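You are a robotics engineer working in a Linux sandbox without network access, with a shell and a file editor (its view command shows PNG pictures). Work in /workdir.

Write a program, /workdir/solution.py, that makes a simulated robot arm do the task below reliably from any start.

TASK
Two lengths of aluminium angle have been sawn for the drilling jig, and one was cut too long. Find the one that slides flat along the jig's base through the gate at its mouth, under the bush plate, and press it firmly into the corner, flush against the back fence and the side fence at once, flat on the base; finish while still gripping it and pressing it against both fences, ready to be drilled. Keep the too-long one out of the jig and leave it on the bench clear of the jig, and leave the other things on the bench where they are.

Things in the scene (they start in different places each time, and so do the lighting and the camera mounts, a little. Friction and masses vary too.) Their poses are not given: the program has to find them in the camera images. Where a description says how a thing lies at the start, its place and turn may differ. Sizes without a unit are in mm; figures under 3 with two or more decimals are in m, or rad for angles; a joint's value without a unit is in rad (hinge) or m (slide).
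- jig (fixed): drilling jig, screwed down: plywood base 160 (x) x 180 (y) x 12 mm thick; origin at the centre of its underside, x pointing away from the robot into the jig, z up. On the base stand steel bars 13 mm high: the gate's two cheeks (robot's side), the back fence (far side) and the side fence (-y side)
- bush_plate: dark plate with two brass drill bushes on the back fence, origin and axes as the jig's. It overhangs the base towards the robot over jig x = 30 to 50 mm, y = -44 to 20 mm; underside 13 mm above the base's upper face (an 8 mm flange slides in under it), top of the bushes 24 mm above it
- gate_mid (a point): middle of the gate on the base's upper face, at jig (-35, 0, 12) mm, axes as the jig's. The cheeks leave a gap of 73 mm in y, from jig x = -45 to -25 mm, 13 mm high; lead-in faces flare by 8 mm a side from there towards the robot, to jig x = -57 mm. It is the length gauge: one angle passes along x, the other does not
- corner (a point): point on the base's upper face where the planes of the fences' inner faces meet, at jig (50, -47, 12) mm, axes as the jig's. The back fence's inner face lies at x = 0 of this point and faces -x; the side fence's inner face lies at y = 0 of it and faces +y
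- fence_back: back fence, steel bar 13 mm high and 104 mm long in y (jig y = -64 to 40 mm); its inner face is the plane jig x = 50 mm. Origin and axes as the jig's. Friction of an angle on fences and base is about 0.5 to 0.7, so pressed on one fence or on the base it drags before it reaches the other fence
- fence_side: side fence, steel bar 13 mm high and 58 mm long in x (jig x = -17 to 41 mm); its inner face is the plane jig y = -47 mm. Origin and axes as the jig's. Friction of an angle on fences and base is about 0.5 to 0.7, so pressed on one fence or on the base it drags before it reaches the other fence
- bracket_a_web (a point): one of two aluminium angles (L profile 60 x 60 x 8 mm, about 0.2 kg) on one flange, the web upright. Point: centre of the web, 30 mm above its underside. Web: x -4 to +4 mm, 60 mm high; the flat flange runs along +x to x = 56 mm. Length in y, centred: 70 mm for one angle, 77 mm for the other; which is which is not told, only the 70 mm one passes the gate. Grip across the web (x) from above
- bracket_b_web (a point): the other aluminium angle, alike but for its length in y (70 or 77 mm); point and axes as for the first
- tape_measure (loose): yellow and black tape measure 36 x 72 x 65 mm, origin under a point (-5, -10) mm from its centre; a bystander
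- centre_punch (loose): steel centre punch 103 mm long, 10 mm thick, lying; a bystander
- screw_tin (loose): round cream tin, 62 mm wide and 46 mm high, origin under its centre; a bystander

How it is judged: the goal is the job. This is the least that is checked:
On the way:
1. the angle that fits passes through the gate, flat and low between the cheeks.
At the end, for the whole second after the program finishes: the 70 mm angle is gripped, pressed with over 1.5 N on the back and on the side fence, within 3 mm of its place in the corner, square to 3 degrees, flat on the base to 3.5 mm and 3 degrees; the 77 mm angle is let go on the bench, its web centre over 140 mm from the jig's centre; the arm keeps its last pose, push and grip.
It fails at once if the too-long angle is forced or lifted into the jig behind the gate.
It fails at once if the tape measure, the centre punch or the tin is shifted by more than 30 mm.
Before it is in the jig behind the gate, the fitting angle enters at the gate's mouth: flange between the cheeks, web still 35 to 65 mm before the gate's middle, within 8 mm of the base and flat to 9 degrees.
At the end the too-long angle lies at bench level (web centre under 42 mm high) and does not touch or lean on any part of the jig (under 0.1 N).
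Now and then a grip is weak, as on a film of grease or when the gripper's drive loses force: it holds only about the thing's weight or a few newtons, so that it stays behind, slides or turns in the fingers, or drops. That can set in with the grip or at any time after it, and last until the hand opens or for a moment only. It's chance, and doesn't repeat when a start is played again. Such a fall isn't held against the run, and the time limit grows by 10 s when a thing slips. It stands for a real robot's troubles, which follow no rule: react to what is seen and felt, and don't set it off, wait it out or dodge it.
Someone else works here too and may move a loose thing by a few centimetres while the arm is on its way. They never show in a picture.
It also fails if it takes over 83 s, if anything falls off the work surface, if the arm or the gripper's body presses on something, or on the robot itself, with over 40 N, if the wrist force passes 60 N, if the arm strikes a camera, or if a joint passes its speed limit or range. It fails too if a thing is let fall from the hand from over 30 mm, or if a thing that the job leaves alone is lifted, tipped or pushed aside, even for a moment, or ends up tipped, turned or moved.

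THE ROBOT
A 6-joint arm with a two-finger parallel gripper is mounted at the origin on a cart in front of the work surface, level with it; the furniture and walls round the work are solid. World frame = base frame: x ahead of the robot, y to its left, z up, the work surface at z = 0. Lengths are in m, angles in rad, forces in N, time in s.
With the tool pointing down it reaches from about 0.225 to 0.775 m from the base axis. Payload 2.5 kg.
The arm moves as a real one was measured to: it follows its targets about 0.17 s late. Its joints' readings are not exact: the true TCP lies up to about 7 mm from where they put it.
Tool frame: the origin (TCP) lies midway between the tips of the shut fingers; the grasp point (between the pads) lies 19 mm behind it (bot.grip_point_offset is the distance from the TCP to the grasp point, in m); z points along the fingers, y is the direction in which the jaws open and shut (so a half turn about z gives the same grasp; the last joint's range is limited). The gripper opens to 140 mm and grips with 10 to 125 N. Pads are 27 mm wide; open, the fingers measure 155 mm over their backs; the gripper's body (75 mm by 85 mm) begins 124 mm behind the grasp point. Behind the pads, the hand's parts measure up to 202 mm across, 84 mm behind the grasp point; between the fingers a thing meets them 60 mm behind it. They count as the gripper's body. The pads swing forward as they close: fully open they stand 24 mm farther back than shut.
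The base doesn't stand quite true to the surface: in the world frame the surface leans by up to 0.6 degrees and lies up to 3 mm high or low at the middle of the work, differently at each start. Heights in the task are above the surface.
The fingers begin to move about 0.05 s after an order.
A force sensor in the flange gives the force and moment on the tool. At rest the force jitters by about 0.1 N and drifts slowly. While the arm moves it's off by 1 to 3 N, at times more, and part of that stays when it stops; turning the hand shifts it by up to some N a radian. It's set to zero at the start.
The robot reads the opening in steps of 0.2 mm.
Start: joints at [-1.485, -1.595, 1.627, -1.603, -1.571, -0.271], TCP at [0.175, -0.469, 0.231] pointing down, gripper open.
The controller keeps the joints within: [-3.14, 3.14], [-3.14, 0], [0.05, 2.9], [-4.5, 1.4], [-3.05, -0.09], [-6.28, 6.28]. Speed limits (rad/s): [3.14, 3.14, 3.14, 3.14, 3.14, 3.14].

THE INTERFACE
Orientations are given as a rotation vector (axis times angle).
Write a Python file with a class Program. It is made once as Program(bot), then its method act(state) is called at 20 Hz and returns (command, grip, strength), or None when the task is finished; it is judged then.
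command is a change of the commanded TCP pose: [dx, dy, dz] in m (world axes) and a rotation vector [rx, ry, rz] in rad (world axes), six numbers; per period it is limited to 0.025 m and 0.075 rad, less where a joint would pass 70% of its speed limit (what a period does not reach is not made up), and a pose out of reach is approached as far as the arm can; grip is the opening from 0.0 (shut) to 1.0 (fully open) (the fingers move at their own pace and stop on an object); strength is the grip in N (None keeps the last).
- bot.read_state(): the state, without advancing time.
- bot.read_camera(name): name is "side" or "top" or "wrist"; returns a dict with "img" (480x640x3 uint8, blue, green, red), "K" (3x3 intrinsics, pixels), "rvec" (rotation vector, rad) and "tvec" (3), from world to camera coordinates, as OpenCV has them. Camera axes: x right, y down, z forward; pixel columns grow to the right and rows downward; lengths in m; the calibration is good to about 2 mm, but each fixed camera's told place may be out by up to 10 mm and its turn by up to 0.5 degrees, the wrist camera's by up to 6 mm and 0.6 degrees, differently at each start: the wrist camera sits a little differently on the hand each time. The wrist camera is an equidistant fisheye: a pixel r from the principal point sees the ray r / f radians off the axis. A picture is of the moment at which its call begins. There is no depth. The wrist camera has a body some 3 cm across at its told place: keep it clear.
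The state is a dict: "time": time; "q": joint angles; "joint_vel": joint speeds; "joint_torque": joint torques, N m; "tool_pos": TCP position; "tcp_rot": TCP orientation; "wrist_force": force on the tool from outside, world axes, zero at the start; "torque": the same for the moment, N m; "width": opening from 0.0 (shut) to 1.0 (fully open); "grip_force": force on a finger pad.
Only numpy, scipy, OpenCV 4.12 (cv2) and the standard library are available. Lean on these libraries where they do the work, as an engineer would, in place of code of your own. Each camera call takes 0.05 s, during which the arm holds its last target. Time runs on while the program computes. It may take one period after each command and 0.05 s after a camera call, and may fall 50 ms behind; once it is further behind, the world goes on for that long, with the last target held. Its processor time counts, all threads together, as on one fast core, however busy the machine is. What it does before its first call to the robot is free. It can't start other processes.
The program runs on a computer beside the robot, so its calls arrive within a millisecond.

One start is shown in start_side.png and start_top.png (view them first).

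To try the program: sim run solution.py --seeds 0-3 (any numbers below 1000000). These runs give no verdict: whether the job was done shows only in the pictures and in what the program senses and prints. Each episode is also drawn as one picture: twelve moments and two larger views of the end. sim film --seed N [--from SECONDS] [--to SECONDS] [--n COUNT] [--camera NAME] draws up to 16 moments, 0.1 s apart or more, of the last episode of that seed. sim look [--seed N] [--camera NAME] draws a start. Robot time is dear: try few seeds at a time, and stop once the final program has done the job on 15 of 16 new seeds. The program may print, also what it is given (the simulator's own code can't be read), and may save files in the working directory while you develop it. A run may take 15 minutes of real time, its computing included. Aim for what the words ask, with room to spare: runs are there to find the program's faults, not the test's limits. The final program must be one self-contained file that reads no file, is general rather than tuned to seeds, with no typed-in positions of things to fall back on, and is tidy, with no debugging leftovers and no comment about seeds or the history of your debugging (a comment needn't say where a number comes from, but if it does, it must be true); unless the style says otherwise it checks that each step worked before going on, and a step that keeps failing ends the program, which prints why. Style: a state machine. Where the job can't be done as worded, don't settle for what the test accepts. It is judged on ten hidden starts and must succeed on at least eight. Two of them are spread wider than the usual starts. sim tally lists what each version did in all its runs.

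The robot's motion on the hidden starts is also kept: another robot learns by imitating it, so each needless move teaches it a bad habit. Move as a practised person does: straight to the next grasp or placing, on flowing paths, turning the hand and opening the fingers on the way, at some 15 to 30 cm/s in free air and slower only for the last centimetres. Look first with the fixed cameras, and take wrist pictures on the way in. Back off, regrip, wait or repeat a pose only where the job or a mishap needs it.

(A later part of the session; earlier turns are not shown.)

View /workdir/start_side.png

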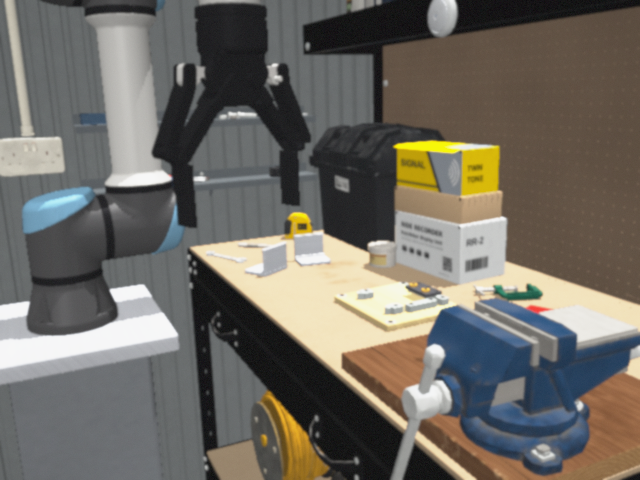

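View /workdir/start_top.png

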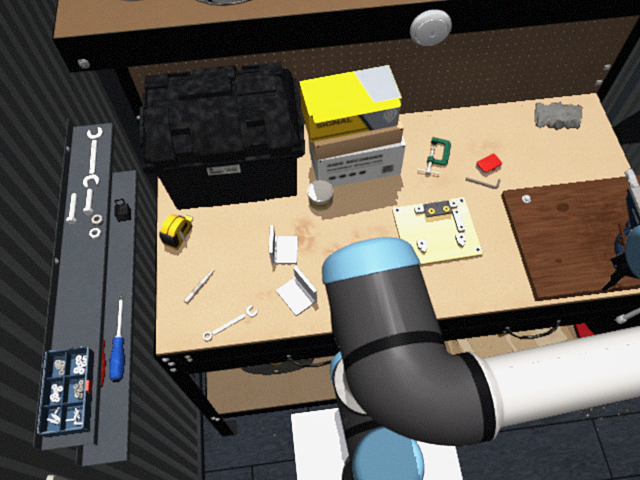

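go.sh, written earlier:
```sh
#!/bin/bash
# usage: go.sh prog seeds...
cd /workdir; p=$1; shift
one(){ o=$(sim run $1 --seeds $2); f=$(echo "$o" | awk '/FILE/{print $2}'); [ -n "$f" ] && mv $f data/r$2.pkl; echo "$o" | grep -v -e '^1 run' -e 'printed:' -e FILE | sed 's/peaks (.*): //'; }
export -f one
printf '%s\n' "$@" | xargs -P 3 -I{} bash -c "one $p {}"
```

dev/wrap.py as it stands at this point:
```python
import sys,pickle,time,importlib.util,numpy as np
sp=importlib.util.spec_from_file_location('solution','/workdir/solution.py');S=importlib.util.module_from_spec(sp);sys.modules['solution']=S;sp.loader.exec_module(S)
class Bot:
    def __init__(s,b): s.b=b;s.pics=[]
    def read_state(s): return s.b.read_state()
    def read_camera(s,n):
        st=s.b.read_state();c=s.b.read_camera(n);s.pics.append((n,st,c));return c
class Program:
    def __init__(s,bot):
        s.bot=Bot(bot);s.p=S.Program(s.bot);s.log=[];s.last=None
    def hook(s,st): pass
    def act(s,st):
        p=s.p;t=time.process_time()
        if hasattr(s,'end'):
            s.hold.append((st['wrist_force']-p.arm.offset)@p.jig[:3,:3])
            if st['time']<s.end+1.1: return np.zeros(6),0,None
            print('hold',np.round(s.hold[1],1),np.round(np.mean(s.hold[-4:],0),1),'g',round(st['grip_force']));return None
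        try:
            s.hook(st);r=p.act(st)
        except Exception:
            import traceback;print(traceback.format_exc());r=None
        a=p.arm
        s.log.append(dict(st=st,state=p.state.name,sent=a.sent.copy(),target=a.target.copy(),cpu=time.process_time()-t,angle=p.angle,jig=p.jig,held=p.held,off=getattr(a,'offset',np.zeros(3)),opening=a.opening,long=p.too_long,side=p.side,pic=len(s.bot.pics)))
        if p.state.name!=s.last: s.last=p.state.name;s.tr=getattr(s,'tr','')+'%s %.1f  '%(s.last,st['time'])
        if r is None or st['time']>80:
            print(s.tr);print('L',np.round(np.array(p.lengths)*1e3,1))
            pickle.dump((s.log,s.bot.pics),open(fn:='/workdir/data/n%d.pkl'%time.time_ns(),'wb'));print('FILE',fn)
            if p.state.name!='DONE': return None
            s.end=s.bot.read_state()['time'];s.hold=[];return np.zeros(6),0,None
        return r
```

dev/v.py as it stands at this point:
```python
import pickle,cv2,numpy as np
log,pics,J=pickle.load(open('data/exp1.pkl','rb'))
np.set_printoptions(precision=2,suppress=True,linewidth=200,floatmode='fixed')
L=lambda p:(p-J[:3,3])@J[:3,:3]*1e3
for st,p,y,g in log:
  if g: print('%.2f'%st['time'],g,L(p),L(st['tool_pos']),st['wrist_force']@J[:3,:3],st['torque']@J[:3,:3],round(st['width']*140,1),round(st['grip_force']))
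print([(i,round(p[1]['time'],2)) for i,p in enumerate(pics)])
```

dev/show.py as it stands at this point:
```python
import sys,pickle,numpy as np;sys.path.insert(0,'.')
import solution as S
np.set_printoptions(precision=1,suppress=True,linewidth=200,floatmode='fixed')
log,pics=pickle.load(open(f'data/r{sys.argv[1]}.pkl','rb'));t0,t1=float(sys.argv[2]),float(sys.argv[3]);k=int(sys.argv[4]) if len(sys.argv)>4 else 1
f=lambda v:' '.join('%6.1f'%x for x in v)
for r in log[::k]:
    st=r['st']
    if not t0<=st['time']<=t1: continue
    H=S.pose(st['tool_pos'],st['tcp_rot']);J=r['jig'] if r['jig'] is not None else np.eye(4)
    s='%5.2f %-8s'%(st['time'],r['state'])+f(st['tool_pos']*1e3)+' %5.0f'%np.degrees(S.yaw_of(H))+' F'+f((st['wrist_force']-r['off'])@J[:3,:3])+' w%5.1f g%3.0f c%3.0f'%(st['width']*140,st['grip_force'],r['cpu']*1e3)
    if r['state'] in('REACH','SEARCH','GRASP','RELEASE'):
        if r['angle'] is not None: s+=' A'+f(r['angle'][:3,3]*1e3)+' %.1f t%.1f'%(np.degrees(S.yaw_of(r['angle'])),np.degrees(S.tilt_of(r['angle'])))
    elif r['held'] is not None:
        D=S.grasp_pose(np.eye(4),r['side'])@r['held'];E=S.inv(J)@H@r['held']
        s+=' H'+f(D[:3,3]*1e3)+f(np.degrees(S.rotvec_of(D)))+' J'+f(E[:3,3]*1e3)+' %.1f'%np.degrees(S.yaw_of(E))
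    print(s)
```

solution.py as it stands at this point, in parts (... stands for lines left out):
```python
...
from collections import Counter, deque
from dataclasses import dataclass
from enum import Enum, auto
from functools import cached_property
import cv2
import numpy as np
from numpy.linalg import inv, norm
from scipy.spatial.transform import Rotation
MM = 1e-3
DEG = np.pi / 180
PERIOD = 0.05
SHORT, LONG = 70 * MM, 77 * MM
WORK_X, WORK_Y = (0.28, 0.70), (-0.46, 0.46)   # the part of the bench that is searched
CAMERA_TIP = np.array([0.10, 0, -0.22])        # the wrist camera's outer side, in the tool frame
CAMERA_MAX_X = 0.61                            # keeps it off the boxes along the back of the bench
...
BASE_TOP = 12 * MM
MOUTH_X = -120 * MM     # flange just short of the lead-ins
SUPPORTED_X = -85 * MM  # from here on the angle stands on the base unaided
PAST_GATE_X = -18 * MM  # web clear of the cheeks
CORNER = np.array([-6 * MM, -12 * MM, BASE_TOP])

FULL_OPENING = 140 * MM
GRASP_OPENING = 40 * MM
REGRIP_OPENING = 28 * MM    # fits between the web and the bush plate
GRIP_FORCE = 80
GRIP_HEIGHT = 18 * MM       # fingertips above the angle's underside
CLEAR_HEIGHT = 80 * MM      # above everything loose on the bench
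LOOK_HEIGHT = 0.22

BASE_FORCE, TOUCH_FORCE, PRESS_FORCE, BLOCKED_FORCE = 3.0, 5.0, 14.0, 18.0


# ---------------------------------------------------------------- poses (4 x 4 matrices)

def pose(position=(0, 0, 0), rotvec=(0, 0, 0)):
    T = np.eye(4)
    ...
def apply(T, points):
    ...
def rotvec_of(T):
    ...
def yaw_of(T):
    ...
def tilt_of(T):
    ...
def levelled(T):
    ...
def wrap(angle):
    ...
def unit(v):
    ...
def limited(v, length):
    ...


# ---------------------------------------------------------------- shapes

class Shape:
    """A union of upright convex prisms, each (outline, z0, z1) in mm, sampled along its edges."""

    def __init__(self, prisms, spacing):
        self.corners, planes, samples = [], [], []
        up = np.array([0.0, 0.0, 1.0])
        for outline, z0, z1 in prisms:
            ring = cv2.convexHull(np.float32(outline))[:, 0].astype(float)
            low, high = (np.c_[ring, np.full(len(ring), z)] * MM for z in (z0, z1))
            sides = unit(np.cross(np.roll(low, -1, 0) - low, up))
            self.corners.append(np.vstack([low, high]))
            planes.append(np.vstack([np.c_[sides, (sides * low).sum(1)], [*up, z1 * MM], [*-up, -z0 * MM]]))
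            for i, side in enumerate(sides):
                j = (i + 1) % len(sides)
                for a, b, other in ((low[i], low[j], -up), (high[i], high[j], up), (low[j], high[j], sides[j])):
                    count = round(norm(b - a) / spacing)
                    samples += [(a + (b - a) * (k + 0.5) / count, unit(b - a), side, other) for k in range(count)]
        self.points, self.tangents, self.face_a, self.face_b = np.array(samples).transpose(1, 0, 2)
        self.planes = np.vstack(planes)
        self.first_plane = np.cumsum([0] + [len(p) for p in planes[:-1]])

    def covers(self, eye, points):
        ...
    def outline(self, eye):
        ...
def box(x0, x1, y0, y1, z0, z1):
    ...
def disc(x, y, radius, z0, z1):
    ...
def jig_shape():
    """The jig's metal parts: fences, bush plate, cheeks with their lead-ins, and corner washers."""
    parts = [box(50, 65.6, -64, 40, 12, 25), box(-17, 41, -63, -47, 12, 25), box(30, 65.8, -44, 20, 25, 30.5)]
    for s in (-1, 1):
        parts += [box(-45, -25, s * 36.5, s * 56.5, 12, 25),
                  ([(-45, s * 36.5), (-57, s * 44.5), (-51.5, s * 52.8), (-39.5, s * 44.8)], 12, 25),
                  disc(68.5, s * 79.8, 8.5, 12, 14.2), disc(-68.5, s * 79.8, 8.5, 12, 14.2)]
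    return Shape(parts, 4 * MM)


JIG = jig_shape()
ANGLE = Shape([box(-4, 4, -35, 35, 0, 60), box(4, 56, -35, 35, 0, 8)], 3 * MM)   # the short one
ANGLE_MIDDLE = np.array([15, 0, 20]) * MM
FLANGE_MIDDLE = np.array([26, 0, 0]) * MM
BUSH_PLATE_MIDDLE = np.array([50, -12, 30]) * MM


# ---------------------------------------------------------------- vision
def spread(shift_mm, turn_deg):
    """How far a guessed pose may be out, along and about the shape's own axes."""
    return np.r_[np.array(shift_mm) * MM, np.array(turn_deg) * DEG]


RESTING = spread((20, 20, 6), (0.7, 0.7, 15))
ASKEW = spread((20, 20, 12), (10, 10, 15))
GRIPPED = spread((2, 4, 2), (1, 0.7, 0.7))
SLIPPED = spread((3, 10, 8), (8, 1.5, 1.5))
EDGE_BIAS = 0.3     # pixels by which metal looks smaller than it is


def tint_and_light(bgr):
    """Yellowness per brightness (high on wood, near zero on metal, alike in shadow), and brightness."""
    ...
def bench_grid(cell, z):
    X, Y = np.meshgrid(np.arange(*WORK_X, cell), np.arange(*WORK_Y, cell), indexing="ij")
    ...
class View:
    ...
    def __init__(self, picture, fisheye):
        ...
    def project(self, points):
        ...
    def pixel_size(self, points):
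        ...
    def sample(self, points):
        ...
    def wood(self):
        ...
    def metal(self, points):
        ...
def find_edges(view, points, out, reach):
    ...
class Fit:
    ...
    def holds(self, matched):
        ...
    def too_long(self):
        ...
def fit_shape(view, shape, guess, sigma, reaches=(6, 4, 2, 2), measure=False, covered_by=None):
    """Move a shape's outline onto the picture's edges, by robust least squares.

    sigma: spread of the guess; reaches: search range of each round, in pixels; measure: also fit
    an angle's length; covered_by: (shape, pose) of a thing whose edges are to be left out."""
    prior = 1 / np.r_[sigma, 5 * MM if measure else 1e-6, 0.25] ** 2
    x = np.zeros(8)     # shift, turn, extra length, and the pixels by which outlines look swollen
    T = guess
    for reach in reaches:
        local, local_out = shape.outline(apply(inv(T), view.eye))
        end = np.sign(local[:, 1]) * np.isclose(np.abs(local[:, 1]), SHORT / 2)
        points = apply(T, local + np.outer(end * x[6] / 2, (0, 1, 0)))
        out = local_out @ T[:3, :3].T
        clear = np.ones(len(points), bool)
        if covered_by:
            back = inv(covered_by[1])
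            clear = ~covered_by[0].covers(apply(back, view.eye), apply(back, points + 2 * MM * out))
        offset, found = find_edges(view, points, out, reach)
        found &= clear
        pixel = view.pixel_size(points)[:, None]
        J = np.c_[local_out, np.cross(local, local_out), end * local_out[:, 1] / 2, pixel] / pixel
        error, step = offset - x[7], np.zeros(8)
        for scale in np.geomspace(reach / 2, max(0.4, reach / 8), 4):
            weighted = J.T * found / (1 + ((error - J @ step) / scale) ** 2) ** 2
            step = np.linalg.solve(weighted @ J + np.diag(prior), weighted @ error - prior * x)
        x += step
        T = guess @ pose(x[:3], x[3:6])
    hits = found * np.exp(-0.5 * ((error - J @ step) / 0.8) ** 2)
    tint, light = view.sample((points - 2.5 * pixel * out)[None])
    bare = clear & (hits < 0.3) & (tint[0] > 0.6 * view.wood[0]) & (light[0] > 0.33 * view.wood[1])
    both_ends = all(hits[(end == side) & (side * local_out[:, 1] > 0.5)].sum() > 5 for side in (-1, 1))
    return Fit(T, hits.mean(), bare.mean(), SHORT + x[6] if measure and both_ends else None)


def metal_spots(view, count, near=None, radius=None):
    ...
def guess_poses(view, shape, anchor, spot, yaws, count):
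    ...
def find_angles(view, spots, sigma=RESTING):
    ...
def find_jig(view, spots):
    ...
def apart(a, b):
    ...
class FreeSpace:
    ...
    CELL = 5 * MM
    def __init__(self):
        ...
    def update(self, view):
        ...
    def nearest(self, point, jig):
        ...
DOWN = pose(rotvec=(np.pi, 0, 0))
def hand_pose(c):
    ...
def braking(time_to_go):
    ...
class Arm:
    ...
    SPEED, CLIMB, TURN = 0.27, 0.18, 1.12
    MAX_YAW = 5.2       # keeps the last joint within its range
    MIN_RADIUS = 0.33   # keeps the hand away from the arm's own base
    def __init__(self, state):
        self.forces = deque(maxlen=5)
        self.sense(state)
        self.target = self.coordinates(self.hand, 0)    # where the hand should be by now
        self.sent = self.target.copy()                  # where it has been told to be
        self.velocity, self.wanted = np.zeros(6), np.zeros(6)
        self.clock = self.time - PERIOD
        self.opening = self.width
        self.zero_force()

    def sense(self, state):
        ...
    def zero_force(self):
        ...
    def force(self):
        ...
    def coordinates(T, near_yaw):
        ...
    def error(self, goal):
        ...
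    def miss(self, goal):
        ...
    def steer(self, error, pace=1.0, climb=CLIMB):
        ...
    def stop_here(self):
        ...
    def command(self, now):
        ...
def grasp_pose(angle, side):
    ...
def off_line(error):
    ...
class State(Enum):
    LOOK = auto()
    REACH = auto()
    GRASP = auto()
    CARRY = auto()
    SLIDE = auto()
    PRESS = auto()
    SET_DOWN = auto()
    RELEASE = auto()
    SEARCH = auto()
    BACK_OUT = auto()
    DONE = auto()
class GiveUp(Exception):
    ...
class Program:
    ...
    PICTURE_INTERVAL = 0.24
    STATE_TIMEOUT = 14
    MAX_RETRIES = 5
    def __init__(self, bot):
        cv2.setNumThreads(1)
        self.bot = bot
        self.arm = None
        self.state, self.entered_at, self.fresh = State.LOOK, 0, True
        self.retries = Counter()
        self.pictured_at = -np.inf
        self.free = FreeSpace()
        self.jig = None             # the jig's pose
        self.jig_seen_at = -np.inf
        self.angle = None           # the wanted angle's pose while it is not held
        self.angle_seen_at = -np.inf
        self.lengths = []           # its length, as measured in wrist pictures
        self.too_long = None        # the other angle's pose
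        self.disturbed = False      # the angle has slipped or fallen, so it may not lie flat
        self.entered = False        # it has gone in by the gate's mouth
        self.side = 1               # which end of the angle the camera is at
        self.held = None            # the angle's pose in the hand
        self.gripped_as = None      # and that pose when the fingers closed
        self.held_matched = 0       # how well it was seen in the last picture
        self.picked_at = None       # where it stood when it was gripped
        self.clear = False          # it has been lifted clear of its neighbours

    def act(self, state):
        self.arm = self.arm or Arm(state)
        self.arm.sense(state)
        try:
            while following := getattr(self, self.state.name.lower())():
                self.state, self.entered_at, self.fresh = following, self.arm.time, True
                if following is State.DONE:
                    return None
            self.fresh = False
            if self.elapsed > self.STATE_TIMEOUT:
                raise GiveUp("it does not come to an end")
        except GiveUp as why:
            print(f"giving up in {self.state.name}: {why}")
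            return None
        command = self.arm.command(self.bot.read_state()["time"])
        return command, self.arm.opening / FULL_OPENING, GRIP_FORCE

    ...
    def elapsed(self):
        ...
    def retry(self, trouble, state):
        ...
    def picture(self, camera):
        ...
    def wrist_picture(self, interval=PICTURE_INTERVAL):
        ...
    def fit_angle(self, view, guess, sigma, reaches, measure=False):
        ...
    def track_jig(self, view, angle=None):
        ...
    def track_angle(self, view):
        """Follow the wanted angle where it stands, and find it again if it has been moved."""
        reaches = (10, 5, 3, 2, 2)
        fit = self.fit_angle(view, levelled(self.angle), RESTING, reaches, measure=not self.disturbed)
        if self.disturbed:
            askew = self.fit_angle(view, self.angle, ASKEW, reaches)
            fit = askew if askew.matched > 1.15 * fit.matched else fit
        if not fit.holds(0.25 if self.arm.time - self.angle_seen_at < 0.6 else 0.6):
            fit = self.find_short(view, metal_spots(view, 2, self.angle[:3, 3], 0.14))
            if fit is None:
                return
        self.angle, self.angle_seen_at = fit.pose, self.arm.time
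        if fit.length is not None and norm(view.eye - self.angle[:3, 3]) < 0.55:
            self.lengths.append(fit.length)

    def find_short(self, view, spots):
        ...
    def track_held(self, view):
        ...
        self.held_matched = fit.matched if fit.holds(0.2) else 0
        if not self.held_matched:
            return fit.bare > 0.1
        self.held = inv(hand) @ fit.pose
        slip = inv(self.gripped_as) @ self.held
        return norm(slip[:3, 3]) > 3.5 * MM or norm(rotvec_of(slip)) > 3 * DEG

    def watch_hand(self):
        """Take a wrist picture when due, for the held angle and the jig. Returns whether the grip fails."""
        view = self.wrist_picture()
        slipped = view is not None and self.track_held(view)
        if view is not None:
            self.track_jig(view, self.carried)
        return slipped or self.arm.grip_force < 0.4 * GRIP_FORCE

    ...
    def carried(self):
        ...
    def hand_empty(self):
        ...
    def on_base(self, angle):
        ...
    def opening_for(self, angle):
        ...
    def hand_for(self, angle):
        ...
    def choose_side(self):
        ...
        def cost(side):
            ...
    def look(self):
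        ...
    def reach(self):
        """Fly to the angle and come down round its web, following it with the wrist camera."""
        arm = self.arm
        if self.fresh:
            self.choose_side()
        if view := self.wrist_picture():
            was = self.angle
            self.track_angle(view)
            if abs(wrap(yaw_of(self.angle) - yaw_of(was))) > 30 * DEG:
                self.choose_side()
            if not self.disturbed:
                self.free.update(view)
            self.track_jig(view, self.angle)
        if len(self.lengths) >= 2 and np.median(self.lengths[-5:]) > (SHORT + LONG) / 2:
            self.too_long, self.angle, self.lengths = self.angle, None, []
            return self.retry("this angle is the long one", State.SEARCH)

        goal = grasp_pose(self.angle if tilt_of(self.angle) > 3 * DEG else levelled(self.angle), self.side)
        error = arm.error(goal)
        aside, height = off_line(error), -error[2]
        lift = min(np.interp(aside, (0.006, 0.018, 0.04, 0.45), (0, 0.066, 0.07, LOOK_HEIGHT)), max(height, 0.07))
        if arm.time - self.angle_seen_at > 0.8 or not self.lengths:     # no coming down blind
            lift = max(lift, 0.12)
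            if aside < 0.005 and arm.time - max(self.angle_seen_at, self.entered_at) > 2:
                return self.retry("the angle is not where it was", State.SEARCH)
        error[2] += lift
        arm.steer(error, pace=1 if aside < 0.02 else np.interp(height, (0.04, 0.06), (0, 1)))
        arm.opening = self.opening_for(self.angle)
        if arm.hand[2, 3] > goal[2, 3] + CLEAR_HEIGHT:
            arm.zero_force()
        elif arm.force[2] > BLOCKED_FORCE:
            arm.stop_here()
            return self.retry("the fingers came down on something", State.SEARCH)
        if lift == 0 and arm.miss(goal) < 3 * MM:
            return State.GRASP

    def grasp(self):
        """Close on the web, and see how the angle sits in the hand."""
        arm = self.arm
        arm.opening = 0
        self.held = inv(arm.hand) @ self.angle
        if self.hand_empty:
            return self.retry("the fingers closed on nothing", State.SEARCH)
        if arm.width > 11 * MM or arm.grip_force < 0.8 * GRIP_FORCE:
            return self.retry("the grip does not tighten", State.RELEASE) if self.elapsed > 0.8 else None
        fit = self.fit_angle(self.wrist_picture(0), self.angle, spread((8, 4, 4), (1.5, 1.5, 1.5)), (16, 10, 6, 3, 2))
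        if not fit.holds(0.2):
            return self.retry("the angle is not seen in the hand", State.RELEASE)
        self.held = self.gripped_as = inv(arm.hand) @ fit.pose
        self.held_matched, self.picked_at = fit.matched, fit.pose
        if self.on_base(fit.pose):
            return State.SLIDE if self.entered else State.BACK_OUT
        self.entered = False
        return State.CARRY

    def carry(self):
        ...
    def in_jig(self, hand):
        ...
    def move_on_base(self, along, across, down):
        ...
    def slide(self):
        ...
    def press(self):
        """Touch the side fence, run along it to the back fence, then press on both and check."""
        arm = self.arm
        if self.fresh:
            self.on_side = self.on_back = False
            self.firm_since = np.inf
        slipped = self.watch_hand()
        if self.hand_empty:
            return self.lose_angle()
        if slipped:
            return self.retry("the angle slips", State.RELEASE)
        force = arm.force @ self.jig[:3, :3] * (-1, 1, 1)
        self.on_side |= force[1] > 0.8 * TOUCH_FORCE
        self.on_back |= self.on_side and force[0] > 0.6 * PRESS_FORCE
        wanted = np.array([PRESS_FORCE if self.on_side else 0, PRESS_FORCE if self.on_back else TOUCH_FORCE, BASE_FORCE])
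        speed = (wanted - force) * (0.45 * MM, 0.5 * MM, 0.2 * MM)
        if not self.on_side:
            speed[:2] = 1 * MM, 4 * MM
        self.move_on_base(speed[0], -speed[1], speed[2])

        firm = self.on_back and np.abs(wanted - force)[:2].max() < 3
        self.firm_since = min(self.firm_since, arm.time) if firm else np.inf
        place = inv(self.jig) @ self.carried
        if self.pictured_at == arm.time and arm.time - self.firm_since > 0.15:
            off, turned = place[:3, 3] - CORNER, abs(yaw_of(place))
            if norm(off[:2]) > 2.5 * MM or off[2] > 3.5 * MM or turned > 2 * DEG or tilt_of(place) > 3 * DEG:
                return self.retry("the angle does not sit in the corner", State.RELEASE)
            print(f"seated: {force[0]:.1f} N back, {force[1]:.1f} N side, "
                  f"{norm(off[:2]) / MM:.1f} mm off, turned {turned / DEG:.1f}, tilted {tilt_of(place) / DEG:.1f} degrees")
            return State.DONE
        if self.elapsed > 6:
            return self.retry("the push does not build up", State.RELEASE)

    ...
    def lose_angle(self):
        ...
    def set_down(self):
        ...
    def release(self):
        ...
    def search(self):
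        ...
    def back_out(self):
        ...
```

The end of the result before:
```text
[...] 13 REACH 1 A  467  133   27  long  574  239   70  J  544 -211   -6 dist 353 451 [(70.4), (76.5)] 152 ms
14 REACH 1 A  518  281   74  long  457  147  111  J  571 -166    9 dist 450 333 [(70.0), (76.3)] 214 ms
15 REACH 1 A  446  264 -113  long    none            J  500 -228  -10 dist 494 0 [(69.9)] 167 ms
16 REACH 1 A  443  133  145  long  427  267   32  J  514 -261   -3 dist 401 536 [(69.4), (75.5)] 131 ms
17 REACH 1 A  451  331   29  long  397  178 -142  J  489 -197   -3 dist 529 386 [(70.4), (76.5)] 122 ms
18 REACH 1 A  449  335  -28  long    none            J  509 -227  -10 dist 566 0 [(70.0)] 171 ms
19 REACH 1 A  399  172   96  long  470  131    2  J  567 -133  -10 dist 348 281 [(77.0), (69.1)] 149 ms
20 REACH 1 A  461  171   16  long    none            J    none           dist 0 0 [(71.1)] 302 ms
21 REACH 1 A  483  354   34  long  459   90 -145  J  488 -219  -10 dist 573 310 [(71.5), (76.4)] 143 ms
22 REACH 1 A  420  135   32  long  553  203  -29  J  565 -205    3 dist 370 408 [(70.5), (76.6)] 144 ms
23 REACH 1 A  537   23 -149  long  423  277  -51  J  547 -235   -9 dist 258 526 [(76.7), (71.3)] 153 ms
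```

```bash
cd /workdir; time dev/go.sh dev/wrap.py 7 11 20 8 9 19
```

```text
seed 20: ran (15.37 s, 0.42 s of it while the program computed)
  {'wrist_N': 21.9, 'joint_speed': 0.28}; upsets: ['bracket_b was moved 26 mm at 2.8 s']
    seated: 13.1 N back, 13.2 N side, 0.9 mm off, turned 0.2, tilted 0.6 degrees
    REACH 0.0  GRASP 4.4  CARRY 4.6  SLIDE 7.8  PRESS 10.2  DONE 12.9  
    L [69.4 69.2 70.  69.7 69.1 69.2 69.3 69.5]
    hold [-13.6  13.9   7.4] [-13.7  13.9   7.3] g 80
seed 20 drawn, picture: /workdir/pics/film_36_20.png
seed 7: ran (14.0 s, 0.15 s of it while the program computed)
  {'wrist_N': 20.33, 'joint_speed': 0.47}
    seated: 11.4 N back, 11.5 N side, 0.8 mm off, turned 0.1, tilted 0.9 degrees
    REACH 0.0  GRASP 3.3  CARRY 3.5  SLIDE 7.0  PRESS 9.2  DONE 11.6  
    L [69.8 69.4 70.1 70.2 70.2 69.7 69.6]
    hold [-11.7  12.4   7.1] [-11.9  12.6   6.9] g 80
seed 7 drawn, picture: /workdir/pics/film_35_7.png
seed 11: ran (15.67 s, 0.17 s of it while the program computed)
  {'wrist_N': 21.12, 'joint_speed': 0.51}
    seated: 12.7 N back, 13.3 N side, 0.7 mm off, turned 0.0, tilted 0.6 degrees
    REACH 0.0  GRASP 4.5  CARRY 4.7  SLIDE 8.5  PRESS 10.8  DONE 13.2  
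    L [70.8 70.2 70.3 70.5 70.6]
    hold [-13.5  14.    7. ] [-13.4  14.    7. ] g 80
seed 11 drawn, picture: /workdir/pics/film_37_11.png
seed 8: ran (15.39 s, 0.19 s of it while the program computed)
  {'wrist_N': 21.83, 'joint_speed': 0.52}; upsets: ['bracket_b was moved 16 mm at 3.4 s']
    seated: 11.9 N back, 11.7 N side, 0.3 mm off, turned 0.1, tilted 0.3 degrees
    REACH 0.0  GRASP 4.7  CARRY 4.9  SLIDE 8.5  PRESS 10.8  DONE 12.9  
    L [69.8 69.7 69.4 69.6 70.1 69.7 69.6 69.7]
    hold [-11.4  12.1   5.8] [-11.6  12.2   5.6] g 80
seed 8 drawn, picture: /workdir/pics/film_38_8.png
seed 9: ran (14.87 s, 0.12 s of it while the program computed)
  {'wrist_N': 21.99, 'joint_speed': 0.4}; upsets: ['bracket_b was moved 22 mm at 3.0 s']
    seated: 13.5 N back, 13.8 N side, 0.6 mm off, turned 0.1, tilted 0.2 degrees
    REACH 0.0  GRASP 4.2  CARRY 4.4  SLIDE 7.5  PRESS 9.7  DONE 12.4  
    L [69.6 69.5 69.6 70.5 69.5 69.1 69.3 69.2]
    hold [-13.7  13.8   6.7] [-13.5  13.7   6.3] g 79
seed 9 drawn, picture: /workdir/pics/film_39_9.png
seed 19: stopped at 13.57 s: the force at the wrist passed 60 N (13.57 s, 0.12 s of it while the program computed)
  {'wrist_N': 63.83, 'joint_speed': 0.48}
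    2.0 s, REACH: this angle is the long one
    12.5 s, PRESS: the angle slips
seed 19 drawn, picture: /workdir/pics/film_40_19.png

real	2m58.368s
user	0m0.243s
sys	0m0.049s
```

```bash
cd /workdir; sim film --seed 19 --from 12.0 --to 13.57 --n 16 --camera wrist; sim film --seed 19 --from 0.5 --to 4.5 --n 12 --camera wrist
```

View /workdir/pics/film_40_19.png

```text
picture: /workdir/pics/part_0_19.png
picture: /workdir/pics/part_1_19.png
```

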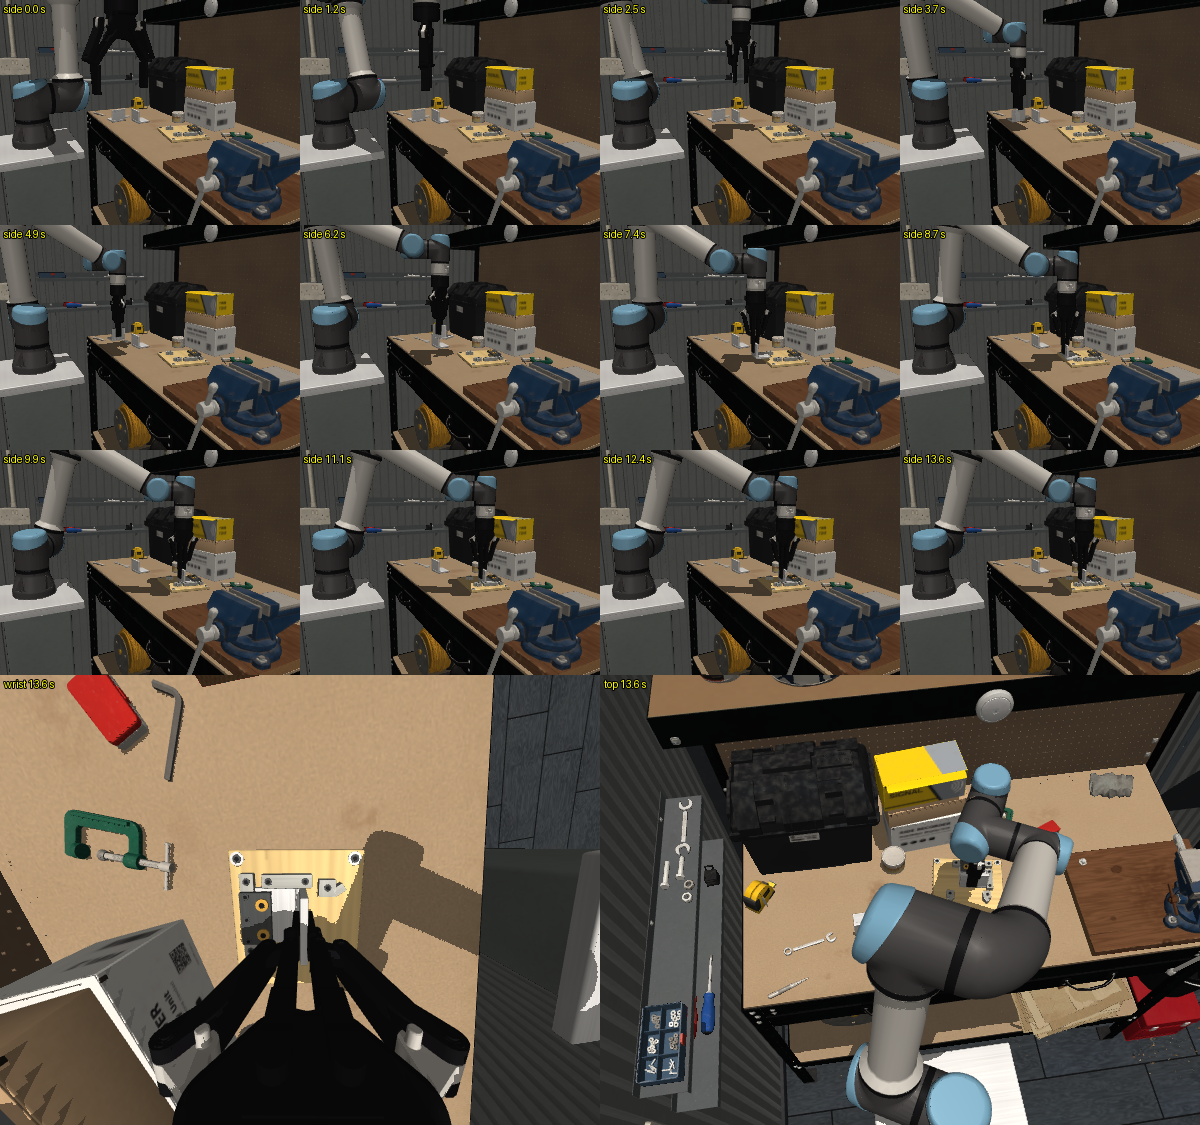

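View /workdir/pics/part_0_19.png

```bash
cd /workdir; python3 - <<'E'
s=open('dev/wrap.py').read()
s=s.replace("c=s.b.read_camera(n);s.pics.append((n,st,c));return c","c=s.b.read_camera(n);s.pics.append(0);pickle.dump((n,st,c),s.f);return c")
s=s.replace("s.b=b;s.pics=[]","s.b=b;s.pics=[];fn='/workdir/data/n%d.pkl'%time.time_ns();s.f=open(fn,'wb');print('FILE',fn)")
s=s.replace("        if p.state.name!=s.last:","        pickle.dump(s.log[-1],s.bot.f);s.bot.f.flush()\n        if p.state.name!=s.last:")
import re
s=re.sub(r"            pickle.dump\(\(s.log,s.bot.pics\).*\n","",s)
s=s.replace("side=p.side,","side=p.side,hm=p.held_matched,ga=p.gripped_as,L=list(p.lengths),")
open('dev/wrap.py','w').write(s)
open('dev/ld.py','w').write('''import pickle
def load(k):
    f=open(f'/workdir/data/r{k}.pkl','rb');log=[];pics=[]
    while True:
        try: x=pickle.load(f)
        except Exception: break
        if isinstance(x,dict): log.append(x)
        elif len(x)==2: return x
        else: pics.append(x)
    return log,pics
''')
s=open('dev/show.py').read()
s=s.replace("log,pics=pickle.load(open(f'data/r{sys.argv[1]}.pkl','rb'));","import ld;log,pics=ld.load(sys.argv[1]);")
s=s.replace("%np.degrees(S.yaw_of(E))","%np.degrees(S.yaw_of(E))+' m%.2f'%r.get('hm',0)")
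open('dev/show.py','w').write(s)
E
dev/go.sh dev/wrap.py 19;  python3 dev/show.py 19 0 2.5 2; python3 dev/show.py 19 9.5 14 2
```

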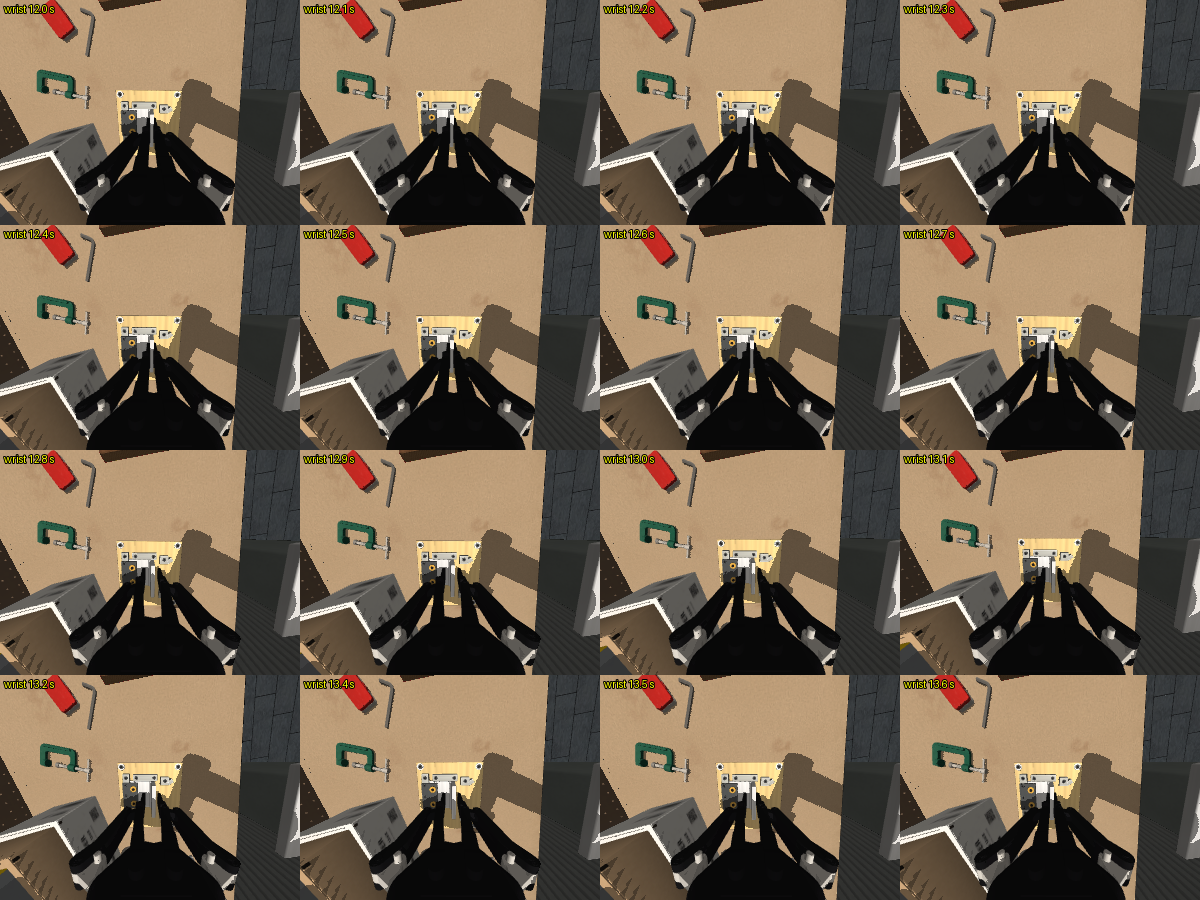

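```text
seed 19: ran (14.86 s, 0.11 s of it while the program computed)
  {'wrist_N': 19.8, 'joint_speed': 0.48}
    2.0 s, REACH: this angle is the long one
    seated: 13.5 N back, 14.2 N side, 0.2 mm off, turned 0.0, tilted 1.2 degrees
    REACH 0.0  SEARCH 2.0  REACH 2.3  GRASP 4.2  CARRY 4.4  SLIDE 7.5  PRESS 9.8  DONE 12.4  
    L [69.3 72.1 69.7 68.6 69.1 69.7 69.6]
    hold [-13.4  14.    5.3] [-13.4  14.    5.6] g 79
seed 19 drawn, picture: /workdir/pics/film_41_19.png
 0.00 REACH    174.6 -468.5  231.2   -70 F   0.0    0.0    0.0 w140.0 g  0 c206 A 399.1  172.2    1.7 95.7 t0.2
 0.36 REACH    175.8 -465.4  231.1   -69 F  -0.1   -0.5   -0.2 w117.6 g  0 c  1 A 399.1  172.2    1.7 95.7 t0.2
 0.46 REACH    179.5 -455.9  231.1   -67 F   0.6   -0.5   -0.6 w 92.7 g  0 c  1 A 399.1  172.2    1.7 95.7 t0.2
 0.61 REACH    188.9 -432.0  231.3   -62 F   0.0    0.5    0.5 w 55.2 g  0 c  1 A 468.4  113.8    1.1 1.7 t0.3
 0.71 REACH    198.0 -412.5  231.3   -59 F   0.2    0.5    0.1 w 40.0 g  0 c  1 A 468.4  113.8    1.1 1.7 t0.3
 0.86 REACH    215.1 -378.8  231.5   -51 F  -0.4    1.4   -0.2 w 40.0 g  0 c  1 A 467.6  115.5    2.6 1.5 t0.2
 0.96 REACH    224.8 -359.7  231.4   -46 F   0.3   -0.8    0.8 w 40.0 g  0 c  1 A 467.6  115.5    2.6 1.5 t0.2
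 1.11 REACH    243.0 -324.7  231.4   -36 F   0.1    0.0    0.4 w 40.0 g  0 c  1 A 467.1  116.2    4.7 1.5 t0.3
 1.21 REACH    253.2 -304.7  231.3   -30 F  -0.7   -1.3   -0.8 w 40.0 g  0 c  1 A 467.1  116.2    4.7 1.5 t0.3
 1.36 REACH    271.4 -269.2  231.4   -20 F   0.4    1.1   -0.8 w 40.0 g  0 c  1 A 466.6  117.2    6.1 1.4 t0.3
 1.46 REACH    281.6 -249.0  231.3   -14 F   0.2   -0.3    0.9 w 40.0 g  0 c  1 A 466.6  117.2    6.1 1.4 t0.3
 1.61 REACH    299.8 -213.5  231.4    -4 F  -0.6    0.7    0.5 w 40.0 g  0 c  1 A 465.6  121.8    8.6 1.4 t0.4
 1.71 REACH    309.9 -193.1  231.2     2 F   0.3    0.1    0.5 w 40.0 g  0 c  1 A 465.6  121.8    8.6 1.4 t0.4
 1.86 REACH    328.0 -157.1  229.6    12 F  -0.1    0.7    0.3 w 40.0 g  0 c  1 A 465.0  121.8    9.9 1.4 t0.4
 1.96 REACH    338.1 -136.7  226.2    18 F   0.1   -0.7    0.4 w 40.0 g  0 c  1 A 465.0  121.8    9.9 1.4 t0.4
 2.11 SEARCH   356.0 -100.6  215.5    29 F  -1.1    1.2   -1.1 w 40.0 g  0 c  1
 2.21 SEARCH   370.1  -80.4  211.1    34 F  -1.2    0.1   -0.6 w 40.0 g  0 c  1
 2.36 REACH    399.3  -54.1  212.2    40 F   0.5   -0.3    1.0 w 40.0 g  0 c  1 A 395.9  166.0    1.7 97.1 t0.8
 2.46 REACH    417.7  -38.5  212.4    42 F   0.8   -0.5   -0.0 w 40.0 g  0 c  1 A 395.9  166.0    1.7 97.1 t0.8
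 9.56 SLIDE    550.2 -147.7   35.9  -100 F  -1.0    1.7    5.4 w  5.8 g 79 c  1 H   4.1    0.2   -0.7  -1.3   -0.5   -0.4 J -14.1   -3.4   11.2 -0.1 m0.41
 9.66 SLIDE    552.0 -150.8   35.9  -100 F  -0.7    1.5    4.7 w  5.8 g 79 c 14 H   4.2    0.2   -0.8  -1.4   -0.5   -0.4 J -11.2   -5.9   11.0 -0.1 m0.41
 9.81 PRESS    553.4 -153.5   35.9  -100 F  -1.0    1.4    4.5 w  5.8 g 79 c  1 H   4.2    0.2   -0.8  -1.4   -0.5   -0.4 J  -9.4   -8.3   11.0 -0.1 m0.41
 9.91 PRESS    554.0 -154.7   35.9  -100 F  -0.0    1.0    3.8 w  5.8 g 79 c 17 H   4.1    0.1   -0.7  -1.3   -0.4   -0.2 J  -8.6   -9.7   11.2 0.1 m0.28
10.06 PRESS    554.2 -155.6   36.0  -100 F  -0.3    1.5    3.1 w  5.8 g 79 c  1 H   4.1    0.1   -0.7  -1.3   -0.4   -0.2 J  -8.2  -10.5   11.3 0.1 m0.28
10.16 PRESS    554.3 -156.1   36.0  -100 F  -0.1    1.3    3.3 w  5.8 g 79 c 14 H   4.1    0.1   -0.6  -1.3   -0.4   -0.2 J  -8.0  -11.1   11.2 0.1 m0.25
10.31 PRESS    554.4 -156.7   36.0  -100 F  -0.3    0.8    2.8 w  5.8 g 79 c  1 H   4.1    0.1   -0.6  -1.3   -0.4   -0.2 J  -7.8  -11.6   11.2 0.1 m0.25
10.41 PRESS    554.4 -157.0   36.0  -100 F  -0.6    2.7    3.5 w  5.8 g 79 c 14 H   4.1   -0.0   -0.5  -1.4   -0.5   -0.3 J  -7.8  -12.0   11.6 -0.0 m0.24
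10.56 PRESS    554.4 -157.2   35.9  -100 F  -1.7    5.5    4.2 w  5.8 g 79 c  1 H   4.1   -0.0   -0.5  -1.4   -0.5   -0.3 J  -7.8  -12.2   11.5 -0.0 m0.24
10.66 PRESS    554.5 -157.3   35.9  -100 F  -2.4    6.5    5.0 w  5.8 g 79 c 14 H   4.1    0.1   -0.5  -1.3   -0.4   -0.2 J  -7.7  -12.0   11.3 0.0 m0.23
10.81 PRESS    554.9 -157.5   35.8  -100 F  -3.4    7.3    5.1 w  5.8 g 79 c  1 H   4.1    0.1   -0.5  -1.3   -0.4   -0.2 J  -7.3  -12.0   11.2 0.0 m0.23
10.91 PRESS    555.4 -157.5   35.9  -100 F  -3.0    7.3    4.7 w  5.8 g 79 c 14 H   4.0    0.1   -0.5  -1.3   -0.4   -0.2 J  -6.9  -12.1   11.2 0.1 m0.24
11.06 PRESS    556.0 -157.6   35.9  -100 F  -4.4    6.8    5.9 w  5.8 g 79 c  1 H   4.0    0.1   -0.5  -1.3   -0.4   -0.2 J  -6.2  -12.0   11.2 0.1 m0.24
11.16 PRESS    556.2 -157.6   35.9  -100 F  -9.1    5.7   10.0 w  5.8 g 79 c 14 H   4.1    0.1   -0.5  -1.3   -0.5   -0.3 J  -6.1  -12.0   11.3 0.0 m0.24
11.31 PRESS    556.4 -157.6   36.0  -100 F -14.4    5.5   12.8 w  5.8 g 80 c  1 H   4.1    0.1   -0.5  -1.3   -0.5   -0.3 J  -6.0  -12.1   11.3 0.0 m0.24
11.41 PRESS    556.4 -157.7   36.1  -100 F -15.0    6.5   13.1 w  5.8 g 80 c 13 H   3.9    0.2   -0.5  -1.3   -0.4   -0.3 J  -6.1  -12.1   11.5 -0.0 m0.23
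11.56 PRESS    556.5 -157.9   36.2  -100 F -14.0    7.4   11.0 w  5.8 g 80 c  1 H   3.9    0.2   -0.5  -1.3   -0.4   -0.3 J  -6.1  -12.2   11.6 -0.0 m0.23
11.66 PRESS    556.5 -158.0   36.3  -100 F -12.2    9.7    8.6 w  5.8 g 79 c 15 H   3.9    0.2   -0.5  -1.3   -0.3   -0.3 J  -6.1  -12.1   11.5 0.0 m0.23
11.81 PRESS    556.5 -158.1   36.4  -100 F -10.7   11.6    6.1 w  5.8 g 79 c  1 H   3.9    0.2   -0.5  -1.3   -0.3   -0.3 J  -6.0  -12.2   11.6 0.0 m0.23
11.91 PRESS    556.5 -158.2   36.4  -100 F -10.1   12.6    5.6 w  5.8 g 79 c 15 H   3.8    0.2   -0.5  -1.3   -0.3   -0.4 J  -6.1  -12.1   11.6 -0.0 m0.22
12.06 PRESS    556.6 -158.2   36.5  -100 F -11.6   13.2    6.4 w  5.8 g 79 c  1 H   3.8    0.2   -0.5  -1.3   -0.3   -0.4 J  -6.0  -12.2   11.7 -0.0 m0.22
12.16 PRESS    556.6 -158.3   36.5  -100 F -12.5   14.0    7.2 w  5.8 g 79 c 14 H   3.8    0.2   -0.5  -1.3   -0.2   -0.4 J  -6.1  -12.2   11.7 -0.0 m0.23
12.31 PRESS    556.6 -158.3   36.5  -100 F -13.3   14.1    7.0 w  5.8 g 79 c  1 H   3.8    0.2   -0.5  -1.3   -0.2   -0.4 J  -6.0  -12.2   11.7 -0.0 m0.23
12.41 DONE     556.7 -158.3   36.5  -100 F -13.5   14.2    6.2 w  5.8 g 79 c 14 H   3.8    0.2   -0.5  -1.3   -0.2   -0.4 J  -6.0  -12.2   11.7 -0.0 m0.23
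```

```bash
cd /workdir; python3 - <<'E'
s=open('solution.py').read()
def R(a,b,n=1):
    global s
    assert s.count(a)==n,(a,s.count(a))
    s=s.replace(a,b)
R("GRIP_FORCE = 80\n","LIGHT_GRIP, FIRM_GRIP = 12, 80\n")
R("0.4 * GRIP_FORCE","0.4 * FIRM_GRIP")
R("self.arm.opening / FULL_OPENING, GRIP_FORCE","self.arm.opening / FULL_OPENING, self.arm.strength")
R("        self.opening = self.width\n","        self.opening, self.strength = self.width, FIRM_GRIP\n")
R("GRIPPED = spread((2, 4, 2), (1, 0.7, 0.7))","ON_BASE = spread((6, 8, 0.7), (0.4, 0.4, 3))\nCLOSED_ON = spread((8, 4, 2), (1, 1, 1.5))\nGRIPPED = spread((2, 6, 2), (1, 0.7, 0.7))")
R("count = round(norm(b - a) / spacing)","count = max(fewest, round(norm(b - a) / spacing))")
R("def __init__(self, prisms, spacing):","def __init__(self, prisms, spacing, fewest):")
R("return Shape(parts, 4 * MM)","return Shape(parts, 4 * MM, 0)")
R("box(4, 56, -35, 35, 0, 8)], 3 * MM)","box(4, 56, -35, 35, 0, 8)], 3 * MM, 5)")
R("""    return Fit(T, hits.mean(), bare.mean(), SHORT + x[6] if measure and both_ends else None)""",
"""    count = max(clear.sum(), len(clear) / 2)
    return Fit(T, hits.sum() / count, bare.sum() / count, SHORT + x[6] if measure and both_ends else None)""")
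R("""LOOK_HEIGHT = 0.22
""","""LOOK_HEIGHT = 0.22
WRIST_RANGE = 0.56          # beyond this the wrist camera cannot tell the two lengths apart
""")
a=s.index("        reaches = (10, 5, 3, 2, 2)\n        fit = self.fit_angle(view, levelled"); b=s.index("    def watch_hand(self)")
s=s[:a]+'''        if norm(view.eye - self.angle[:3, 3]) > WRIST_RANGE:
            return
        reaches = (10, 5, 3, 2, 2)
        if self.entered and self.on_base(self.angle):
            fit = self.fit_angle(view, self.angle, ON_BASE, reaches)
        else:
            fit = self.fit_angle(view, levelled(self.angle), RESTING, reaches, measure=not self.disturbed)
        if self.disturbed:
            askew = self.fit_angle(view, self.angle, ASKEW, reaches)
            fit = askew if askew.matched > 1.2 * fit.matched else fit
        if not fit.holds(0.22 if self.arm.time - self.angle_seen_at < 0.6 else 0.6):
            fit = self.find_short(view, metal_spots(view, 2, self.angle[:3, 3], 0.14))
            if fit is None:
                return
        self.angle, self.angle_seen_at = fit.pose, self.arm.time
        if fit.length is not None:
            self.lengths.append(fit.length)

    def find_short(self, view, spots):
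        """The short angle, if it is at one of the spots; a long one is noted."""
        if view.fisheye:
            spots = [spot for spot in spots if norm(spot - view.eye) < WRIST_RANGE]
        fits = sorted(find_angles(view, spots, ASKEW if self.disturbed else RESTING)[:2], key=lambda f: f.length)
        if len(fits) == 2 and fits[1].length - fits[0].length > (LONG - SHORT) / 2:
            self.too_long = fits[1].pose
            return fits[0]
        for fit in fits:
            if fit.too_long:
                self.too_long = fit.pose
        return next((fit for fit in fits if not fit.too_long), None)

    def track_held(self, view):
        """Measure the angle in the hand. Returns whether it has slipped since it was gripped."""
        gripped = self.arm.hand @ self.gripped_as
        fit = self.fit_angle(view, gripped, GRIPPED, (8, 4, 2))
        if not fit.holds(max(0.2, 0.8 * self.held_matched)):
            guesses = [self.carried] + [gripped @ pose((0, 0, -z * MM)) for z in (10, 22, 34)]
            moved = max((self.fit_angle(view, guess, SLIPPED, (10, 6, 3, 2)) for guess in guesses),
                        key=lambda f: f.matched - f.bare)
            fit = moved if moved.matched - moved.bare > fit.matched - fit.bare + 0.08 else fit
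        self.held_matched = fit.matched if fit.holds(0.2) else 0
        if not self.held_matched:
            return fit.bare > 0.1
        self.held = inv(self.arm.hand) @ fit.pose
        slip = inv(self.gripped_as) @ self.held
        return norm(slip[:3, 3]) > 3.5 * MM or norm(rotvec_of(slip)) > 3 * DEG

'''+s[b:]
R("""        goal = grasp_pose(self.angle if tilt_of(self.angle) > 3 * DEG else levelled(self.angle), self.side)
""","""        goal = grasp_pose(self.angle if tilt_of(self.angle) > 3 * DEG else levelled(self.angle), self.side)
        goal = goal @ pose((0, -self.jaw_offset, 0))
""")
R("""        self.held = None            # the angle's pose in the hand
""","""        self.jaw_offset = 0         # where the wrist camera sees the middle between the fingers, in tool y
        self.held = None            # the angle's pose in the hand
""")
a=s.index('        """Close on the web, and see'); b=s.index("        if not fit.holds(0.2):\n            return self.retry(\"the angle is not seen")
s=s[:a]+'''        """Close lightly on the web, giving way if it cannot move; tighten; see how it sits in the hand."""
        arm = self.arm
        if self.fresh:
            arm.opening, arm.strength = 0, LIGHT_GRIP
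        self.held = inv(arm.hand) @ self.angle
        arm.wanted[:3] = 0.6 * MM * (arm.force - limited(arm.force, 6))
        if self.hand_empty:
            return self.retry("the fingers closed on nothing", State.SEARCH)
        if arm.width < 10 * MM and norm(arm.force) < 10:
            arm.strength = FIRM_GRIP
        if arm.grip_force < 0.8 * FIRM_GRIP:
            return self.retry("the grip does not tighten", State.RELEASE) if self.elapsed > 1.5 else None
        fit = self.fit_angle(self.wrist_picture(0), self.angle, CLOSED_ON, (16, 10, 6, 3, 2))
'''+s[b:]
R("""        if self.on_base(fit.pose):
            return State.SLIDE if self.entered else State.BACK_OUT
        self.entered = False
        return State.CARRY""","""        self.jaw_offset = apply(self.held, np.array([0, 0, GRIP_HEIGHT]))[1]
        self.entered &= self.on_base(fit.pose)
        if not self.entered:
            return State.BACK_OUT if self.on_base(fit.pose) else State.CARRY
        return State.PRESS if norm((self.in_jig(arm.hand) - CORNER)[:2]) < 4 * MM else State.SLIDE""")
R("""        if slipped:
            return self.retry("the angle slips", State.RELEASE)
        force = arm.force @ self.jig[:3, :3] * (-1, 1, 1)
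""","""        place = inv(self.jig) @ self.carried
        off = place[:3, 3] - CORNER
        if slipped or max(off[0], -off[1]) > 4 * MM:        # the hand has gone on without the angle
            return self.retry("the angle slips", State.RELEASE)
        force = arm.force @ self.jig[:3, :3] * (-1, 1, 1)
""")
R("force[0] > 0.6 * PRESS_FORCE","force[0] > 0.75 * PRESS_FORCE")
R("""        wanted = np.array([PRESS_FORCE if self.on_side else 0, PRESS_FORCE if self.on_back else TOUCH_FORCE, BASE_FORCE])
""","""        wanted = np.array([PRESS_FORCE if self.on_side else 2, PRESS_FORCE if self.on_back else TOUCH_FORCE, BASE_FORCE])
""")
R("speed[:2] = 1 * MM, 4 * MM","speed[1] = 4 * MM")
R("""        place = inv(self.jig) @ self.carried
        if self.pictured_at""","""        if self.pictured_at""")
R("""            off, turned = place[:3, 3] - CORNER, abs(yaw_of(place))
            if norm(off[:2]) > 2.5 * MM""","""            turned = abs(yaw_of(place))
            if norm(off[:2]) > 3 * MM""")
open('solution.py','w').write(s)

w=open('dev/wrap.py').read()
w=w.replace("    def hook(s,st): pass\n","""    FAULT=None
    def fault(s,st):
        if not s.FAULT: return False
        state,when,dur,gap=s.FAULT;p=s.p
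        if not hasattr(s,'t0') and p.arm and p.state.name==state and when(p): s.t0=st['time'];print('inject at %.1f'%s.t0)
        if hasattr(s,'t0') and p.arm.opening>0: s.over=True
        return hasattr(s,'t0') and not hasattr(s,'over') and st['time']<s.t0+dur
""").replace("            s.hook(st);r=p.act(st)\n","""            f=s.fault(st)
            if f or st['time']<getattr(s,'fake',0): st=dict(st,grip_force=80.)
            if f: s.fake=st['time']+.3
            r=p.act(st)
            if f and r and p.arm.opening==0: r=(r[0],s.FAULT[3]/140,r[2])
""")
open('dev/wrap.py','w').write(w)
F={'press':"('PRESS',lambda p:True,99,8.5)",
'stay':"('CARRY',lambda p:True,99,8.6)",
'drop':"('CARRY',lambda p:p.elapsed>1.3,99,9)",
'mouth':"('CARRY',lambda p:p.clear and p.in_jig(p.arm.hand)[2]<.04 and p.elapsed>1.2,99,9)",
'slide':"('SLIDE',lambda p:p.elapsed>.3,99,8.5)",
'blip':"('CARRY',lambda p:p.elapsed>1.0,0.14,8.6)",
}
for k,v in F.items(): open(f'dev/f_{k}.py','w').write(f"exec(open('/workdir/dev/wrap.py').read())\nProgram.FAULT={v}\n")
E
(dev/go.sh dev/f_press.py 19 & dev/go.sh dev/f_drop.py 3 & dev/go.sh dev/f_stay.py 6; wait)
```

```text
seed 3: stopped at 15.37 s: the program stopped with an error, or used up its computing time (15.37 s, 0.12 s of it while the program computed)
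  {'wrist_N': 19.17, 'joint_speed': 0.39}; upsets: ['bracket_b was moved 25 mm at 1.9 s']
    Traceback (most recent call last):
      File "<string>", line 34, in act
    OSError: [Errno 27] File too large
    inject at 5.3
    5.4 s, CARRY: the angle slips
    Traceback (most recent call last):
      File "<string>", line 28, in act
      File "/workdir/solution.py", line 548, in act
        while following := getattr(self, self.state.name.lower())():
                           ~~~~~~~~~~~~~~~~~~~~~~~~~~~~~~~~~~~~~~^^
      File "/workdir/solution.py", line 784, in carry
        slipping = self.watch_hand()
      File "/workdir/solution.py", line 652, in watch_hand
        view = self.wrist_picture()
      File "/workdir/solution.py", line 582, in wrist_picture
        return self.picture("wrist")
               ~~~~~~~~~~~~^^^^^^^^^
      File "/workdir/solution.py", line 575, in picture
        return View(self.bot.read_camera(camera), fisheye=camera == "wrist")
                    ~~~~~~~~~~~~~~~~~~~~^^^^^^^^
      File "<string>", line 7, in read_camera
    OSError: [Errno 27] File too large
    
    Exception ignored in: <_io.BufferedWriter name='/workdir/data/n1799226319786557286.pkl'>
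    OSError: [Errno 27] File too large
seed 3 drawn, picture: /workdir/pics/film_44_3.png
seed 6: ran (17.2 s, 0.1 s of it while the program computed)
  {'wrist_N': 20.92, 'joint_speed': 0.3}
    inject at 4.5
    4.6 s, CARRY: the angle slips
    seated: 13.2 N back, 13.2 N side, 0.1 mm off, turned 0.1, tilted 0.4 degrees
    REACH 0.0  GRASP 4.1  CARRY 4.3  SET_DOWN 4.6  RELEASE 5.2  REACH 5.5  GRASP 6.2  CARRY 6.5  SLIDE 9.7  PRESS 12.0  DONE 14.8  
    L [69.8 69.6 69.7 69.7 70.1 69.8 69.5 69.6 69.5]
    hold [-13.7  14.    6.8] [-13.4  13.6   6.5] g 79
seed 6 drawn, picture: /workdir/pics/film_43_6.png
seed 19: ran (15.77 s, 0.12 s of it while the program computed)
  {'wrist_N': 18.8, 'joint_speed': 0.31}
    inject at 9.5
    10.8 s, PRESS: the angle slips
    seated: 12.0 N back, 12.6 N side, 0.2 mm off, turned 0.0, tilted 0.8 degrees
    REACH 0.0  GRASP 3.8  CARRY 4.1  SLIDE 7.2  PRESS 9.4  RELEASE 10.8  REACH 11.2  GRASP 11.4  PRESS 11.6  DONE 13.3  
    L [70.9 71.  70.9 70.2 69.2 69.8 69.8 69.7]
    hold [-12.4  13.4   7.4] [-12.5  13.7   7.4] g 80
seed 19 drawn, picture: /workdir/pics/film_42_19.png
```

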